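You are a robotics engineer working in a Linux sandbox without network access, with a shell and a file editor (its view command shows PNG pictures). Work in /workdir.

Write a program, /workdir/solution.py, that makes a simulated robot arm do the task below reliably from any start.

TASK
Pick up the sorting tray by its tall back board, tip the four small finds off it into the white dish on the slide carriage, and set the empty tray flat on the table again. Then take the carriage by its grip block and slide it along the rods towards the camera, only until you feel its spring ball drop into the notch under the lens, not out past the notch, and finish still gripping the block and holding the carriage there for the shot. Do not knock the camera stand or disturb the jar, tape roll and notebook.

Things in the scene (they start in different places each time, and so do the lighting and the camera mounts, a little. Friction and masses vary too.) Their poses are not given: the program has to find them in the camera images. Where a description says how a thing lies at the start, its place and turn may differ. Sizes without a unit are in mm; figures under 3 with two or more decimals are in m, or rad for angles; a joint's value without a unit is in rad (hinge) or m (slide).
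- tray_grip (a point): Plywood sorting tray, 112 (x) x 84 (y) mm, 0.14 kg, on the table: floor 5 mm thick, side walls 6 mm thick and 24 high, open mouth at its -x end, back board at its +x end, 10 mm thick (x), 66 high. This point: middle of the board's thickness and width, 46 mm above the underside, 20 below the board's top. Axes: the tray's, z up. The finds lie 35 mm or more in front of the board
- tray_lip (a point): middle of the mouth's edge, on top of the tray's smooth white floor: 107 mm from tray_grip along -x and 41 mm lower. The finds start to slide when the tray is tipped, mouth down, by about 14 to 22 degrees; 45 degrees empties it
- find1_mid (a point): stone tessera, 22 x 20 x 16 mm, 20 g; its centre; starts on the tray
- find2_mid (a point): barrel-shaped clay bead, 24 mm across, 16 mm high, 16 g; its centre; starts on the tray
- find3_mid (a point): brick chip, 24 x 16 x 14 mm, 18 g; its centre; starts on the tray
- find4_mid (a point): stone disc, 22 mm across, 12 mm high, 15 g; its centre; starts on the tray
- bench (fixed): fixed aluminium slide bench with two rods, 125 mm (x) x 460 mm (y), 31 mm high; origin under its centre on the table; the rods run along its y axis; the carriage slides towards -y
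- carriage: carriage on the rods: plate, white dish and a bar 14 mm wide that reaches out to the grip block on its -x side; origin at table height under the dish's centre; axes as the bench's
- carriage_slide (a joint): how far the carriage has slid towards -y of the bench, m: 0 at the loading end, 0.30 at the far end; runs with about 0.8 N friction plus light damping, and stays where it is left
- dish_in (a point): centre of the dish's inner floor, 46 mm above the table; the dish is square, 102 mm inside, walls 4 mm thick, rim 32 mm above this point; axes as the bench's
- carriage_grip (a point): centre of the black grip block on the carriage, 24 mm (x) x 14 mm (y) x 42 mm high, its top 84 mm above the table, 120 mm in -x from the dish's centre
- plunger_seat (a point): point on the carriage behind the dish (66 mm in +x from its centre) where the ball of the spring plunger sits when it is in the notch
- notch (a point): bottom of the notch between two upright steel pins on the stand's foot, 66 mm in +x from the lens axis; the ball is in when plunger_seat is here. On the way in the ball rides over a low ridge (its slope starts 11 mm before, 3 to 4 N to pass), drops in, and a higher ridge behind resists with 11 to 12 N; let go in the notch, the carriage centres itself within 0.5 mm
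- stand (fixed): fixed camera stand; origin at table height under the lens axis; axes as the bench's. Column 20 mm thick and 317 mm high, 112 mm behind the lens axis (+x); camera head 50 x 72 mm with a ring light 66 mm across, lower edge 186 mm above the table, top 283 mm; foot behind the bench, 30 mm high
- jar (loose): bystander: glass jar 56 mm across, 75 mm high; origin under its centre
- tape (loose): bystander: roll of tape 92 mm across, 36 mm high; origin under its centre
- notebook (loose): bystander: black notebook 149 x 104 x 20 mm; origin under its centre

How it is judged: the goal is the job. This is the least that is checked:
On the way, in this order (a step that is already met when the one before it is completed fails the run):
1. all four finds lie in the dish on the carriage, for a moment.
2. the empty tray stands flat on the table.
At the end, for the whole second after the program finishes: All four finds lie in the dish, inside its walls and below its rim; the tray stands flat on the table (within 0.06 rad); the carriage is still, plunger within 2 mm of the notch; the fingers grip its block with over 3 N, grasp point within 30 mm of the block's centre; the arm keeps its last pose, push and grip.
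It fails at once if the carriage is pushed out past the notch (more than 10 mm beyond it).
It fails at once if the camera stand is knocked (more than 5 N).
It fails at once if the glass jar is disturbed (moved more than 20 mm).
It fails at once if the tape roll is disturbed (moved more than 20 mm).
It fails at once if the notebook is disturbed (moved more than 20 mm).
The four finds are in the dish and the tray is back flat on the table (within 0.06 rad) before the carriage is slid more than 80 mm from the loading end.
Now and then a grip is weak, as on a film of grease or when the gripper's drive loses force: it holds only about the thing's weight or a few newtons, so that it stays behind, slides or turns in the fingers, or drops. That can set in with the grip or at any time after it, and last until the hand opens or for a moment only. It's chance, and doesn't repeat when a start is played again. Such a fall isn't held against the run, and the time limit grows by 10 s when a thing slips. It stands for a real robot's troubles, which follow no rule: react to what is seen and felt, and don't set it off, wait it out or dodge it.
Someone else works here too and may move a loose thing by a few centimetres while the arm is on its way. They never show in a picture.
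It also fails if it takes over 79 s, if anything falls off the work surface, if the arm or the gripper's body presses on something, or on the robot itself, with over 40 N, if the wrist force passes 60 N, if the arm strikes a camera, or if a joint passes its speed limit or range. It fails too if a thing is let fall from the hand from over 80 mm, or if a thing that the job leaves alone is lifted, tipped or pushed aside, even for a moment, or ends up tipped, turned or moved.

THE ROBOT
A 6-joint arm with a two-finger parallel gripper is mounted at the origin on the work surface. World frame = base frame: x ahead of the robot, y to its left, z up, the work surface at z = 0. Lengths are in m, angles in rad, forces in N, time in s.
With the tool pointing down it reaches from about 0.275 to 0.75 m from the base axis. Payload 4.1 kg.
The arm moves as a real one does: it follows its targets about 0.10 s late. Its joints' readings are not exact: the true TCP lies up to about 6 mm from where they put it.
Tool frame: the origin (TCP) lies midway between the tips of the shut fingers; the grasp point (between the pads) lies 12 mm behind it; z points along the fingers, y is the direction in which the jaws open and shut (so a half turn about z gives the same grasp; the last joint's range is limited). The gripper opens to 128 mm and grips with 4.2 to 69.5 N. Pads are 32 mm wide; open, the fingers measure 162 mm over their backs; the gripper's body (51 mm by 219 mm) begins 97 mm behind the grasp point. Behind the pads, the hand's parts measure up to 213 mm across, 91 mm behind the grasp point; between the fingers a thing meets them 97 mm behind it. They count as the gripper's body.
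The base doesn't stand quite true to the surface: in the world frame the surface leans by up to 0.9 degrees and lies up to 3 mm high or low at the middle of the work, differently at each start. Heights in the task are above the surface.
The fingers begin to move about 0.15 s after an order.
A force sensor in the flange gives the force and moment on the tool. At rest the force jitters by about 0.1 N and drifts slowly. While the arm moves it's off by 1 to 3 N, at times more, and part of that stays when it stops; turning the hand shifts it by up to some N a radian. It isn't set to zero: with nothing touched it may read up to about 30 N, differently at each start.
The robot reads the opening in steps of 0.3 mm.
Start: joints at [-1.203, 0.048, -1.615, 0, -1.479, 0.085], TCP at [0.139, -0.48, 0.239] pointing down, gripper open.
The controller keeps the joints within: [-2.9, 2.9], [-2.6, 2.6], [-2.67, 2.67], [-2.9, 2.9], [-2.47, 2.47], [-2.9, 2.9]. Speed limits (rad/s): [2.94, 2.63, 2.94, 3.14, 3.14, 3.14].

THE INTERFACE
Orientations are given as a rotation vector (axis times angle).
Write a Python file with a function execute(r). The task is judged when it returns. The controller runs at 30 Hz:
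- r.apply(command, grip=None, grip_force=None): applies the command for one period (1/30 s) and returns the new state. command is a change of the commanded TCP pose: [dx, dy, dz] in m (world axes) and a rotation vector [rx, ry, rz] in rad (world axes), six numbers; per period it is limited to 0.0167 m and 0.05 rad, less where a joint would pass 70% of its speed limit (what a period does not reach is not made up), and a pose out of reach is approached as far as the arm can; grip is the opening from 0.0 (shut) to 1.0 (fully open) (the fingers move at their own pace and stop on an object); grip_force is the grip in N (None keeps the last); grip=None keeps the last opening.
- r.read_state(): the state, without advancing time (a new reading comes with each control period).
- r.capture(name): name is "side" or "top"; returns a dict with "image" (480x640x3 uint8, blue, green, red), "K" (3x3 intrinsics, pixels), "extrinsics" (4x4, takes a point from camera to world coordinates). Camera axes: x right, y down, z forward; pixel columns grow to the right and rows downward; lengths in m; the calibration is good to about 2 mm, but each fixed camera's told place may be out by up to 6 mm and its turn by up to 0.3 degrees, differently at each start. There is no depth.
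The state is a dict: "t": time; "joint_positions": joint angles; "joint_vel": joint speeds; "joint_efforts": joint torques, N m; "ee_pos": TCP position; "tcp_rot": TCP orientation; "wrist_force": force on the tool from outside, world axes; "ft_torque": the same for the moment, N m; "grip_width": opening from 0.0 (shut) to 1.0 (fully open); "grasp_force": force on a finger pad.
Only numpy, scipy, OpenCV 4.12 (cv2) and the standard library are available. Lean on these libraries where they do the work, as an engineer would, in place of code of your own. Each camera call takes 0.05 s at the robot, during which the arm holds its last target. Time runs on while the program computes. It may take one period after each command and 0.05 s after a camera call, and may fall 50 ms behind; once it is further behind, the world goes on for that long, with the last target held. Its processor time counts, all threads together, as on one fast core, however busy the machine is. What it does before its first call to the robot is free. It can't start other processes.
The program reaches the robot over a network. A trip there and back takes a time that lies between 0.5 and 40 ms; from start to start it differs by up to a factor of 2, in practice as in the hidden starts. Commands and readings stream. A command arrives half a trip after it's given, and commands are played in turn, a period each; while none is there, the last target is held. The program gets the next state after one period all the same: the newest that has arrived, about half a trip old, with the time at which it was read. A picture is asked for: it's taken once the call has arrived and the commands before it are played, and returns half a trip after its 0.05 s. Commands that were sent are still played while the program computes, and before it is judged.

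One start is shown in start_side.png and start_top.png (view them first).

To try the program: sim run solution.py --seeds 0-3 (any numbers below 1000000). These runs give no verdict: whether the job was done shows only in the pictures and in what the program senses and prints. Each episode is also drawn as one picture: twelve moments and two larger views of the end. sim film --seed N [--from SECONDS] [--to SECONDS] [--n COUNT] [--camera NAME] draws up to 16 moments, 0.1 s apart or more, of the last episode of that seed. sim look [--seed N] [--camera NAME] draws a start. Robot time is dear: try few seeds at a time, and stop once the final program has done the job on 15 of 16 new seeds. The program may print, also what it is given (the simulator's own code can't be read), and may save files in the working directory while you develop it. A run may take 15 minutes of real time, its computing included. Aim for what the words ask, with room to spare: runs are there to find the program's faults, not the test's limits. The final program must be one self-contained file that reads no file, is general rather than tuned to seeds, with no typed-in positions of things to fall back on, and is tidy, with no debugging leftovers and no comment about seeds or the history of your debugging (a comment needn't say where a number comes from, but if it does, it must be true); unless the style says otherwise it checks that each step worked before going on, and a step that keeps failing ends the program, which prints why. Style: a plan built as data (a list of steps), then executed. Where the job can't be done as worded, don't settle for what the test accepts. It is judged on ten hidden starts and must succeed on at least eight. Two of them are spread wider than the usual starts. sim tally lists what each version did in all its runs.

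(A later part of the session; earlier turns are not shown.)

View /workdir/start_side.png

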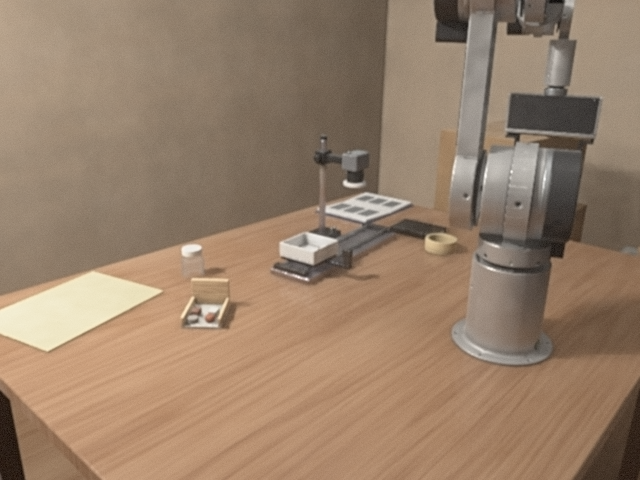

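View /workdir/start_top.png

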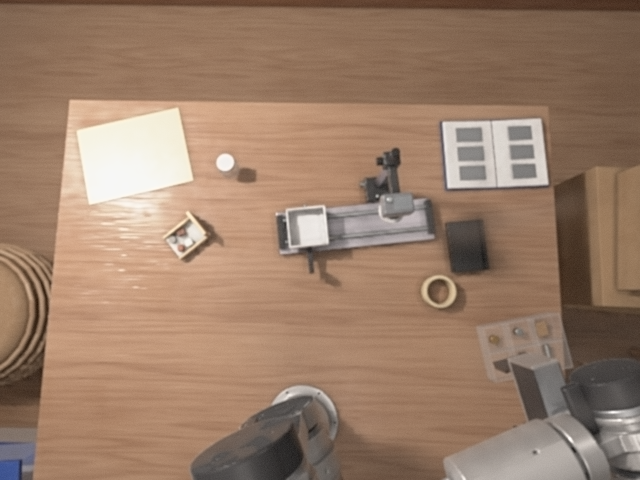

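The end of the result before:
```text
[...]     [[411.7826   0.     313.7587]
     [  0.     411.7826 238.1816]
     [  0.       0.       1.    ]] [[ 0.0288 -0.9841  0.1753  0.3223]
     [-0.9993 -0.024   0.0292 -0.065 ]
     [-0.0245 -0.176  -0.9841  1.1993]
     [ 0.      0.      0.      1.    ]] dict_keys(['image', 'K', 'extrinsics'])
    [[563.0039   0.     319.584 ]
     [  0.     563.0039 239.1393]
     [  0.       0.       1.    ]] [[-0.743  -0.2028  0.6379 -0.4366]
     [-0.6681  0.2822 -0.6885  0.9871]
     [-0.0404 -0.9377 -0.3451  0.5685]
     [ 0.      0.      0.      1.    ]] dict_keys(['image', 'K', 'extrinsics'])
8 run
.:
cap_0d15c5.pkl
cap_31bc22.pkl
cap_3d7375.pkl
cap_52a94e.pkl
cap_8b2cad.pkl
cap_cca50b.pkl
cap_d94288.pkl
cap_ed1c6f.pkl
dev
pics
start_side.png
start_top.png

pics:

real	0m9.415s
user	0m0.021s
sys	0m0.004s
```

```bash
cd /workdir; i=0; for h in 3d7375 31bc22 52a94e 0d15c5 cca50b 8b2cad ed1c6f d94288; do mv cap_$h.pkl dev/s$i.pkl; i=$((i+1)); done; cd dev
cat > v.py <<'E'
import pickle,cv2,numpy as np
D=[pickle.load(open(f's{i}.pkl','rb')) for i in range(8)]
for n in ('top','side'):
    im=[d[n][0]['image'][40:400] for d in D]
    cv2.imwrite(f'{n}.png',np.vstack([np.hstack(im[i:i+2]) for i in range(0,8,2)]))
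d=D[0]
print(np.std([c['image'].astype(float) for c in d['top']],axis=0).mean())
t=np.mean([c['image'] for c in d['top']],0).astype(np.uint8);s=np.mean([c['image'] for c in d['side']],0).astype(np.uint8)
cv2.imwrite('z.png',np.vstack([cv2.resize(t[140:290,150:460],None,fx=5,fy=5,interpolation=cv2.INTER_CUBIC),cv2.resize(s[125:340,150:460],None,fx=5,fy=5,interpolation=cv2.INTER_CUBIC)]))
E
python3 v.py
```

View /workdir/dev/top.png

View /workdir/dev/side.png

View /workdir/dev/z.png

```text
1.3752758858134657
```

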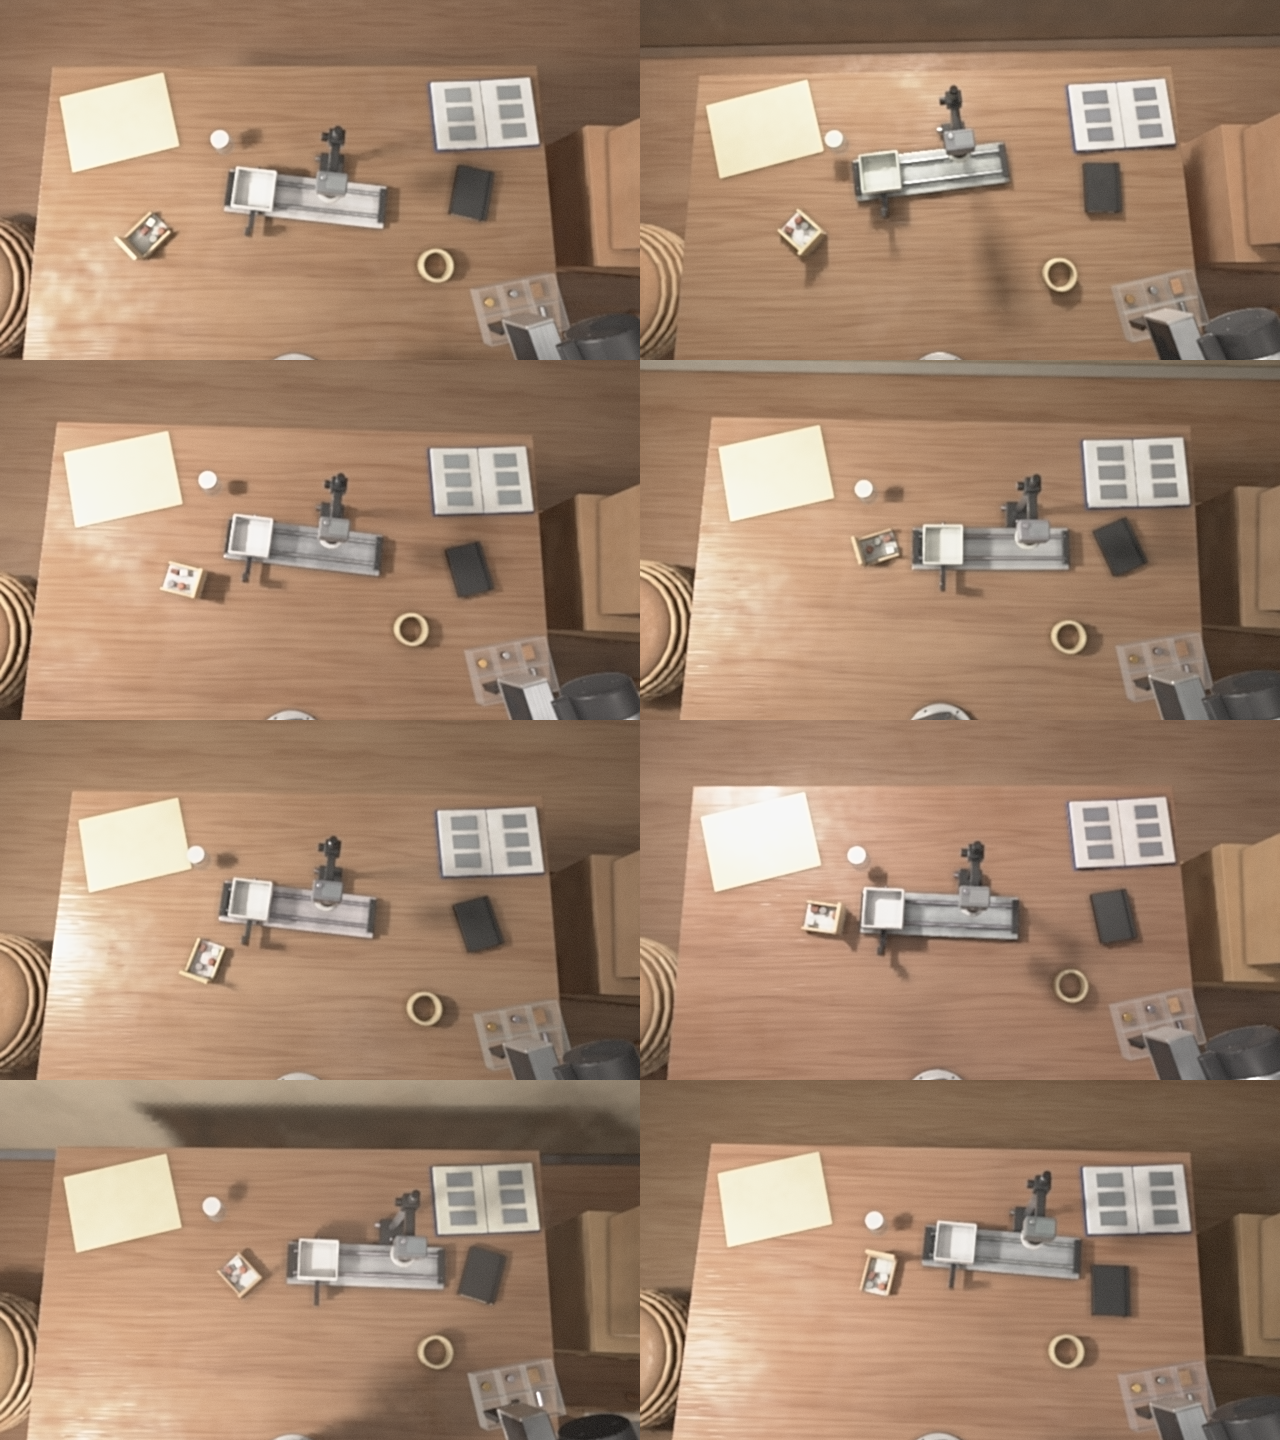

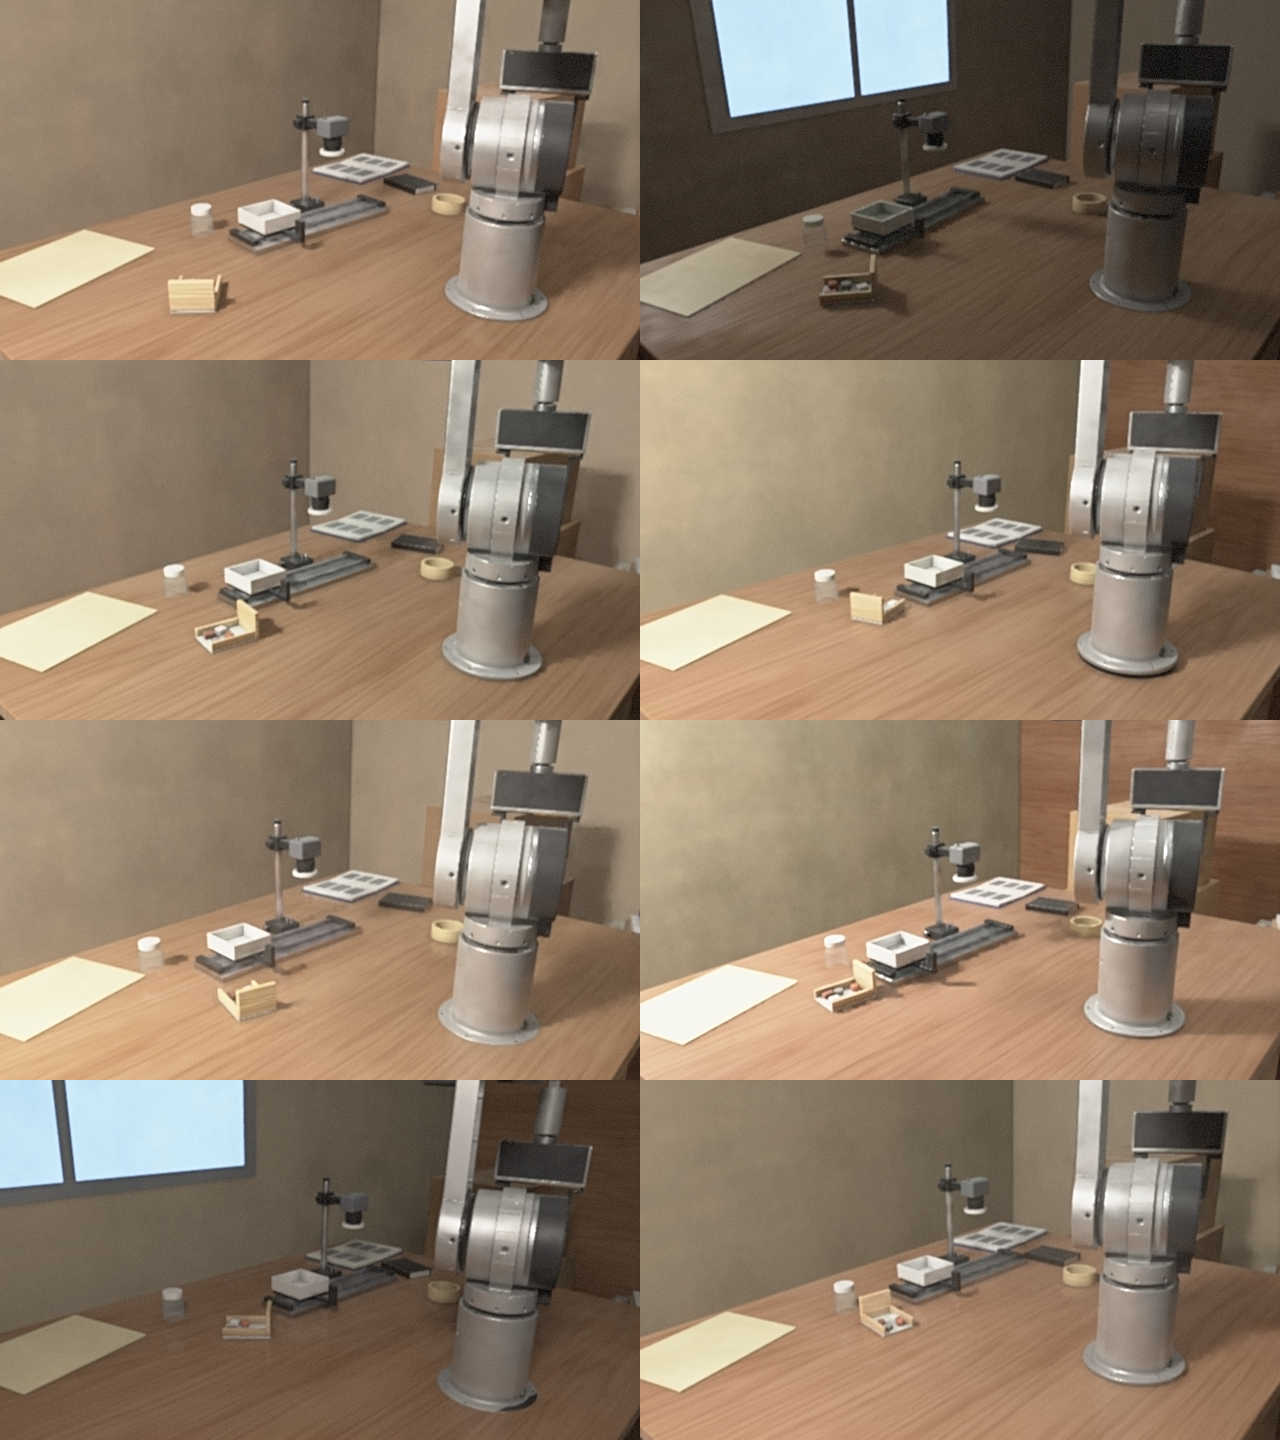

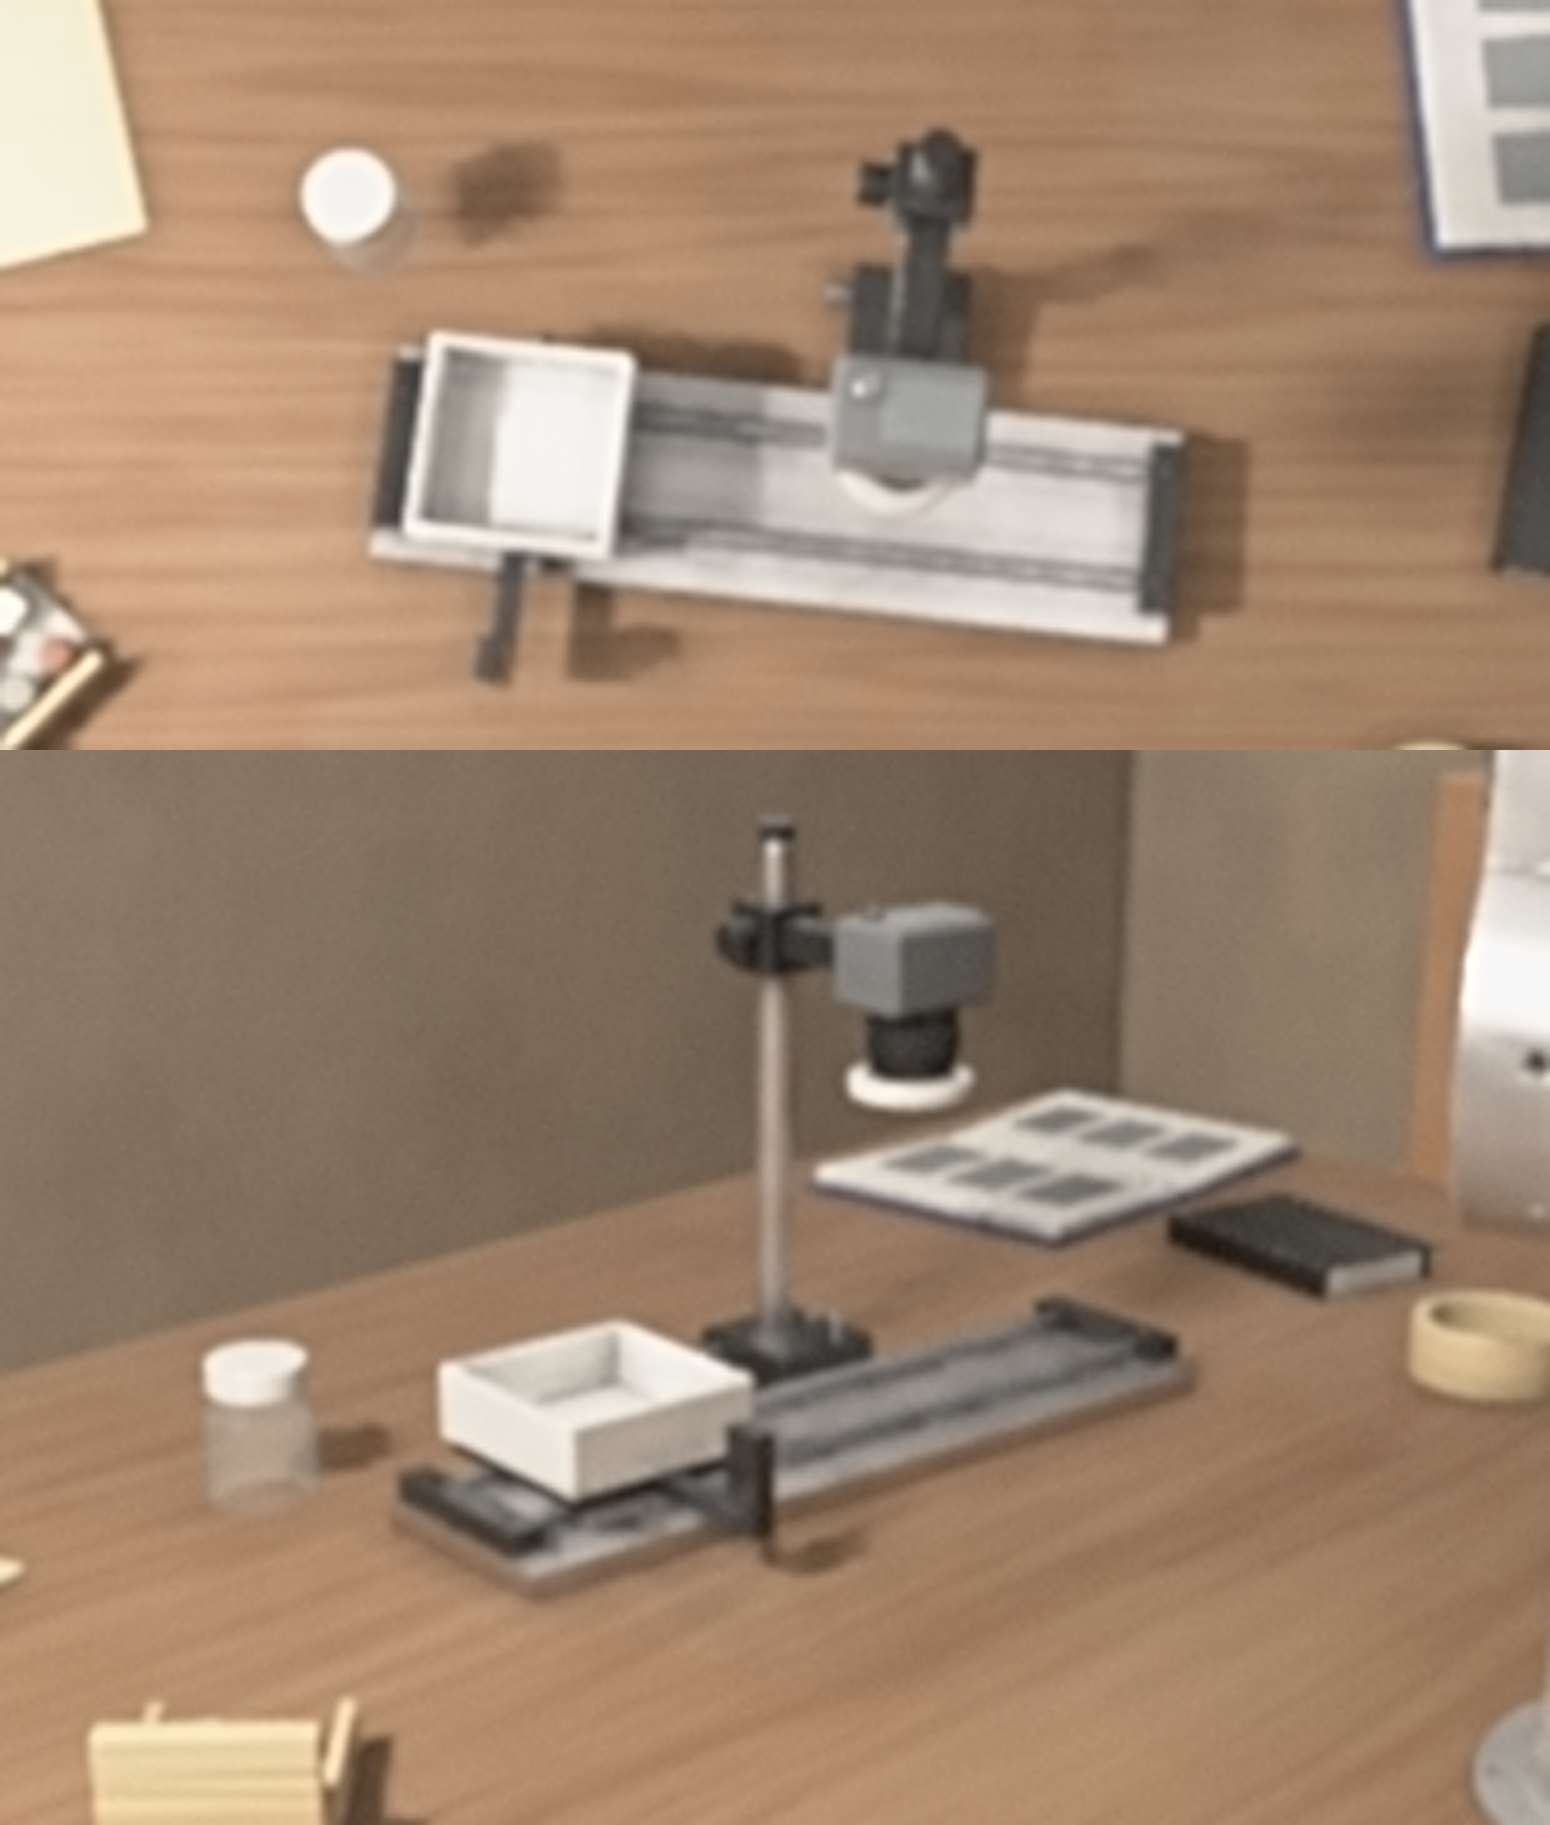

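```bash
cd /workdir/dev
cat > v.py <<'E'
import pickle,cv2,numpy as np
D=[pickle.load(open(f's{i}.pkl','rb')) for i in range(8)]
px=[(146,275),(162,272),(184,261),(236,228),(204,280),(182,238),(240,235),(238,234)]
rows=[]
for d,(u,v) in zip(D,px):
    c=d['top'][0];E=c['extrinsics'];ray=E[:3,:3]@np.linalg.inv(c['K'])@[u,v,1];P=E[:3,3]+ray*(0.02-E[2,3])/ray[2];print(P)
    o=[]
    for n,h in(('top',36),('side',45)):
        c=d[n][0];E=c['extrinsics'];q=c['K']@(E[:3,:3].T@(P-E[:3,3]));u,v=(q[:2]/q[2]).astype(int)
        o.append(cv2.resize(c['image'][v-h:v+h,u-h:u+h],(380,380),interpolation=cv2.INTER_CUBIC))
    rows.append(np.hstack(o))
cv2.imwrite('z.png',np.vstack([np.hstack(rows[i:i+2]) for i in range(0,8,2)]))
E
python3 v.py
```

View /workdir/dev/z.png

```text
[0.43232416 0.42546123 0.02      ]
[0.43885805 0.40151523 0.02      ]
[0.46294654 0.32193633 0.02      ]
[0.53838753 0.20158055 0.02      ]
[0.41034843 0.28693535 0.02      ]
[0.52985437 0.33018487 0.02      ]
[0.54476885 0.15993829 0.02      ]
[0.53939188 0.19224559 0.02      ]
```

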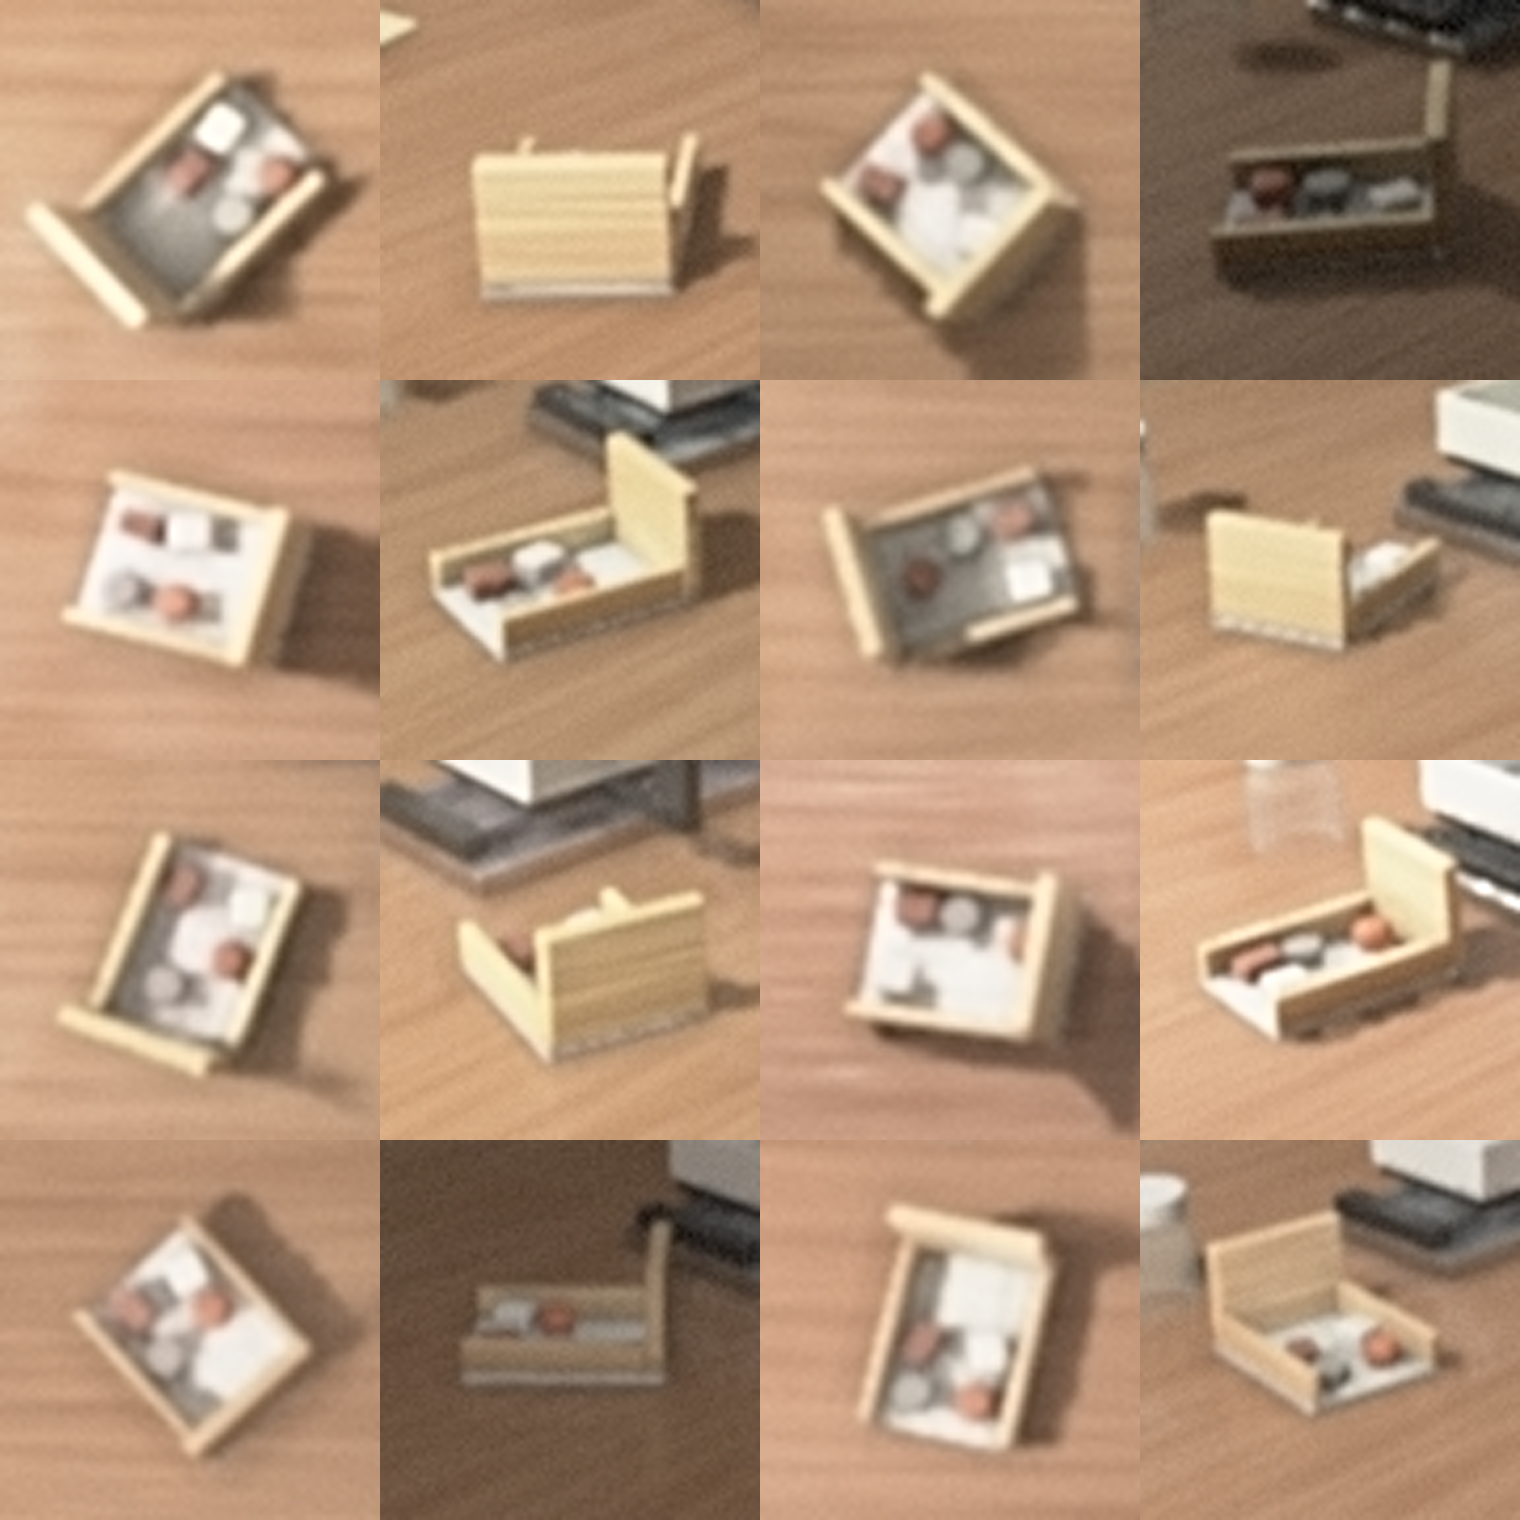

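```bash
cd /workdir; cat > dev/kin.py <<'E'
import numpy as np, pickle
from scipy.spatial.transform import Rotation as Ro
def execute(r):
    s=r.read_state();L=[];I=[]
    p=np.array(s['ee_pos']);R=Ro.from_rotvec(s['tcp_rot'])
    def go(p1,dr,T,grip=None):
        nonlocal p,R,s
        n=int(T*30);u=np.linspace(0,1,n+1);u=u**3*(10-15*u+6*u*u);d=np.array(p1)-p
        for k in list(np.diff(u))+[0]*20:
            s=r.apply(np.r_[d*k,np.array(dr)*k],grip=grip);p=p+d*k;R=Ro.from_rotvec(np.array(dr)*k)*R;L.append(dict(s,cp=p,cr=R.as_rotvec()))
        I.append((s,r.capture('top'),r.capture('side')))
        print(np.round(s['joint_positions'],2),np.round(s['ee_pos']-p,4),np.round((Ro.from_rotvec(s['tcp_rot'])*R.inv()).as_rotvec(),4),np.round(s['wrist_force'],2),np.round(s['ft_torque'],3),s['grip_width'])
    go([.33,-.25,.25],[0,0,.5],2)
    go([.35,.1,.2],[0,0,.79],2,.5)
    go([.5,.3,.13],[0,0,1.57],2.5,.08)
    go([.68,.12,.15],[0,0,0],2)
    go([.62,.12,.2],[0,-.78,0],2)
    go([.45,.3,.2],[0,.78,0],2)
    go([.4,.3,.2],[.6,0,0],2,1)
    go([.3,.4,.3],[-1.1,0,0],3)
    pickle.dump((L,I),open('kin.pkl','wb'))
E
sim run dev/kin.py --seeds 0; mv kin.pkl dev; cd dev; python3 -c "
import pickle,cv2,numpy as np
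L,I=pickle.load(open('kin.pkl','rb'))
cv2.imwrite('z.png',np.vstack([np.hstack([i[1]['image'],i[2]['image']]) for i in I[1:5]]))"
```

View /workdir/dev/z.png

```text
seed 0: ran (25.17 s)
  peaks (forces smoothed over 0.04 s; joint_speed as a share of its limit): {'wrist_N': 0.73, 'joint_speed': 0.37}
  printed:
    [-0.55 -0.19 -1.82  0.   -1.52  0.24] [ 0.     -0.0006  0.0005] [-0.0007 -0.0008 -0.0005] [ -0.63   6.03 -10.65] [0.155 0.114 0.064] 1.0007859922178988
    [ 0.39 -0.33 -2.03  0.   -1.44  0.39] [ 0.0002 -0.0007  0.0005] [ 0.0001 -0.0011 -0.0007] [ -5.4    1.71 -10.21] [-0.035  0.218  0.055] 0.4992373540856031
    [ 0.61  0.33 -1.52 -0.   -1.29 -0.96] [ 0.0002 -0.0005  0.0008] [ 0.0013 -0.0004  0.0001] [ -1.92  -8.36 -10.3 ] [-0.313 -0.027  0.085] 0.08089494163424124
    [ 0.24  0.62 -1.09 -0.   -1.43 -1.34] [ 0.0002 -0.0004  0.0008] [ 0.0011 -0.0004  0.0003] [ -2.09  -7.96 -10.63] [-0.303 -0.022  0.078] 0.08089494163424124
    [ 0.42 -0.24 -2.29 -0.7  -0.46 -0.62] [ 0.0002 -0.0004  0.0003] [0.0007 0.0003 0.0007] [ -0.53  -8.18 -12.42] [-0.283  1.126 -0.133] 0.08089494163424124
    [ 0.67  0.17 -1.56 -0.   -1.41 -0.91] [ 0.0002 -0.0005  0.0007] [ 0.0013 -0.0002 -0.    ] [ -1.25  -8.22 -10.04] [-0.316 -0.051  0.082] 0.08089494163424124
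    [ 0.26 -0.15 -1.96  0.62 -1.23 -1.49] [ 0.0001 -0.0003  0.0005] [0.0011 0.     0.0004] [ -1.38  -6.25 -14.16] [-1.197 -0.085  0.091] 1.0007859922178988
    [ 1.16  0.51 -1.05 -0.21 -2.03 -0.46] [ 0.0001 -0.0005  0.0005] [ 0.001   0.     -0.0001] [-1.67 -8.09 -6.89] [ 0.451 -0.018  0.053] 1.0007859922178988
seed 0 drawn, picture: /workdir/pics/film_9_0.png
1 run
```

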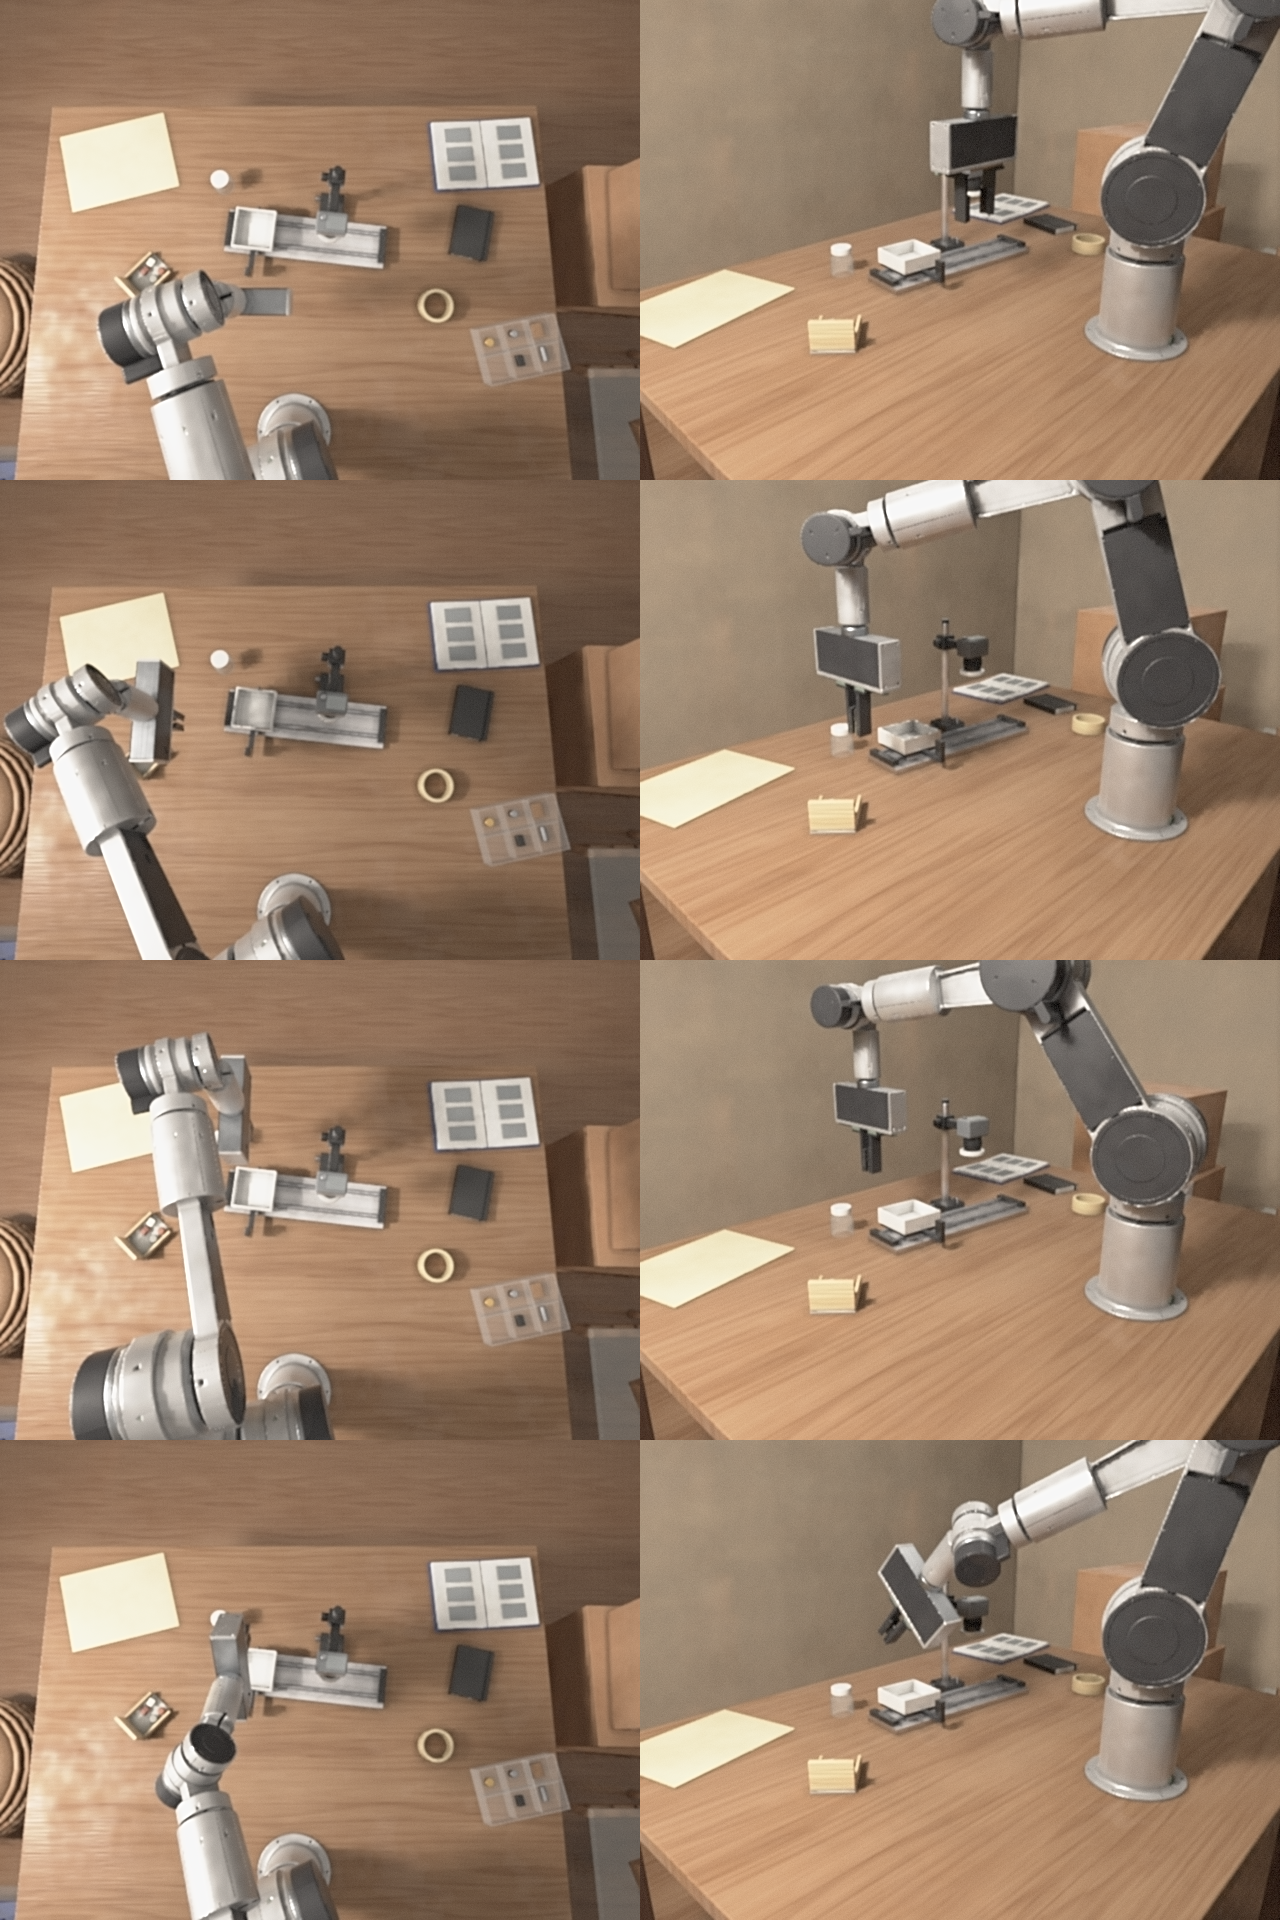

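```bash
cd /workdir/dev; cat > fk.py <<'E'
import pickle,numpy as np,itertools,cv2
from scipy.spatial.transform import Rotation as Ro
np.set_printoptions(precision=4,suppress=True,linewidth=150)
L,I=pickle.load(open('kin.pkl','rb'))
Q=np.array([l['joint_positions'] for l in L]);P=np.array([l['ee_pos'] for l in L]);R=Ro.from_rotvec([l['tcp_rot'] for l in L])
best=[]
for ax in ('zyyxyx','zyyzyz'):
  for sg in itertools.product((1,-1),repeat=6):
    Rs=[];c=Ro.identity(len(Q))
    for a,s,q in zip(ax,sg,Q.T): c=c*Ro.from_euler(a,(s*q)[:,None]);Rs.append(c)
    T=c.inv()*R;best.append(((T*T.mean().inv()).magnitude().max(),ax,sg,T.mean().as_matrix(),Rs))
best.sort(key=lambda b:b[0])
for b in best[:2]:
    print(b[:4]);M=[r.as_matrix() for r in b[4]]
    k=0 if b[1][-1]=='x' else 2
    cols=[np.tile([0,0,1.],(len(Q),1)),M[0][:,:,0],M[0][:,:,1],M[1][:,:,0],M[1][:,:,2],M[2][:,:,0],M[2][:,:,2],M[3][:,:,1],M[3][:,:,2-k],M[4][:,:,0],M[4][:,:,2]]
    A=np.stack(cols,-1).reshape(-1,len(cols));x=np.linalg.lstsq(A,P.ravel(),rcond=None)[0];print(x,abs(A@x-P.ravel()).max())
F=np.array([l['wrist_force'] for l in L]);print(F[255:340:3])
print([round(l['grip_width'],3) for l in L[80:110]])
o=[]
for s,t,c in (I[1],I[2],I[6]):
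    E=c['extrinsics'];Rm=Ro.from_rotvec(s['tcp_rot']).as_matrix()
    def pr(p): q=c['K']@(E[:3,:3].T@(s['ee_pos']+Rm@p-E[:3,3]));return q[:2]/q[2]
    u,v=pr(np.array([0,0,-.1])).astype(int)
    im=cv2.resize(c['image'][v-65:v+65,u-65:u+65],None,fx=4,fy=4,interpolation=cv2.INTER_CUBIC)
    for p in [[0,0,0]]+[[a*.0255,b*.1095,-.109] for a in(1,-1) for b in (1,-1)]:
        cv2.circle(im,tuple(((pr(np.array(p))-[u-65,v-65]+.5)*4).astype(int).tolist()),2,(0,0,255),-1)
    o.append(im)
cv2.imwrite('z.png',np.hstack(o))
E
python3 fk.py
```

View /workdir/dev/z.png

```text
(np.float64(2.1266688850866774e-15), 'zyyzyz', (1, 1, -1, 1, -1, 1), array([[-1., -0.,  0.],
       [ 0., -1., -0.],
       [ 0., -0.,  1.]]))
[ 0.3175  0.      0.0174 -0.      0.3643 -0.      0.4827 -0.0598  0.      0.      0.3986] 1.887379141862766e-15
(np.float64(0.6914898965746211), 'zyyzyz', (1, -1, 1, -1, -1, -1), array([[ 0.9834, -0.0223, -0.1802],
       [ 0.0219, -0.9706,  0.2396],
       [-0.1802, -0.2395, -0.954 ]]))
[ 0.4407  1.1564 -0.0641 -0.0529 -0.2898  0.4428  0.6081  0.0287 -0.0479 -0.0443 -0.2771] 0.05334816296183745
[[ -1.8654  -8.4815 -10.0952]
 [ -1.8763  -8.3147 -10.1752]
 [ -2.3871  -8.2965 -10.1731]
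 [ -2.7178  -8.4381 -10.5211]
 [ -2.3492  -8.2206 -10.5476]
 [ -2.9273  -7.7188  -9.3534]
 [ -2.6961  -7.4261 -10.6939]
 [ -0.8071  -8.2699  -8.8633]
 [ -2.6609  -7.8153 -10.91  ]
 [ -2.21    -8.0906 -10.2837]
 [ -2.4486  -7.0323 -10.9405]
 [ -2.9385  -6.7641 -11.7081]
 [ -1.5096  -8.4316 -10.3786]
 [ -2.9466  -7.4484 -10.5935]
 [ -1.8483  -8.995  -10.1804]
 [ -2.5727  -7.6496  -9.803 ]
 [ -1.5662  -8.7986  -9.8361]
 [ -1.2739  -9.085  -10.2643]
 [ -1.5087  -8.6268  -9.7662]
 [ -2.0719  -8.4741  -9.9867]
 [ -1.5836  -8.009   -9.9878]
 [ -1.9676  -7.8345 -10.3511]
 [ -2.189   -7.7535 -10.3497]
 [ -2.0456  -7.699  -10.4915]
 [ -2.2326  -7.9583 -10.5192]
 [ -2.0241  -8.1464 -10.4564]
 [ -2.0828  -7.8761 -10.6906]
 [ -1.9914  -7.9323 -10.4332]
 [ -2.1316  -8.1078 -10.1885]]
[1.001, 1.001, 1.001, 1.001, 1.001, 0.982, 0.943, 0.899, 0.848, 0.795, 0.74, 0.686, 0.631, 0.578, 0.539, 0.518, 0.508, 0.504, 0.502, 0.502, 0.502, 0.499, 0.499, 0.499, 0.499, 0.499, 0.499, 0.499, 0.499, 0.499]
```

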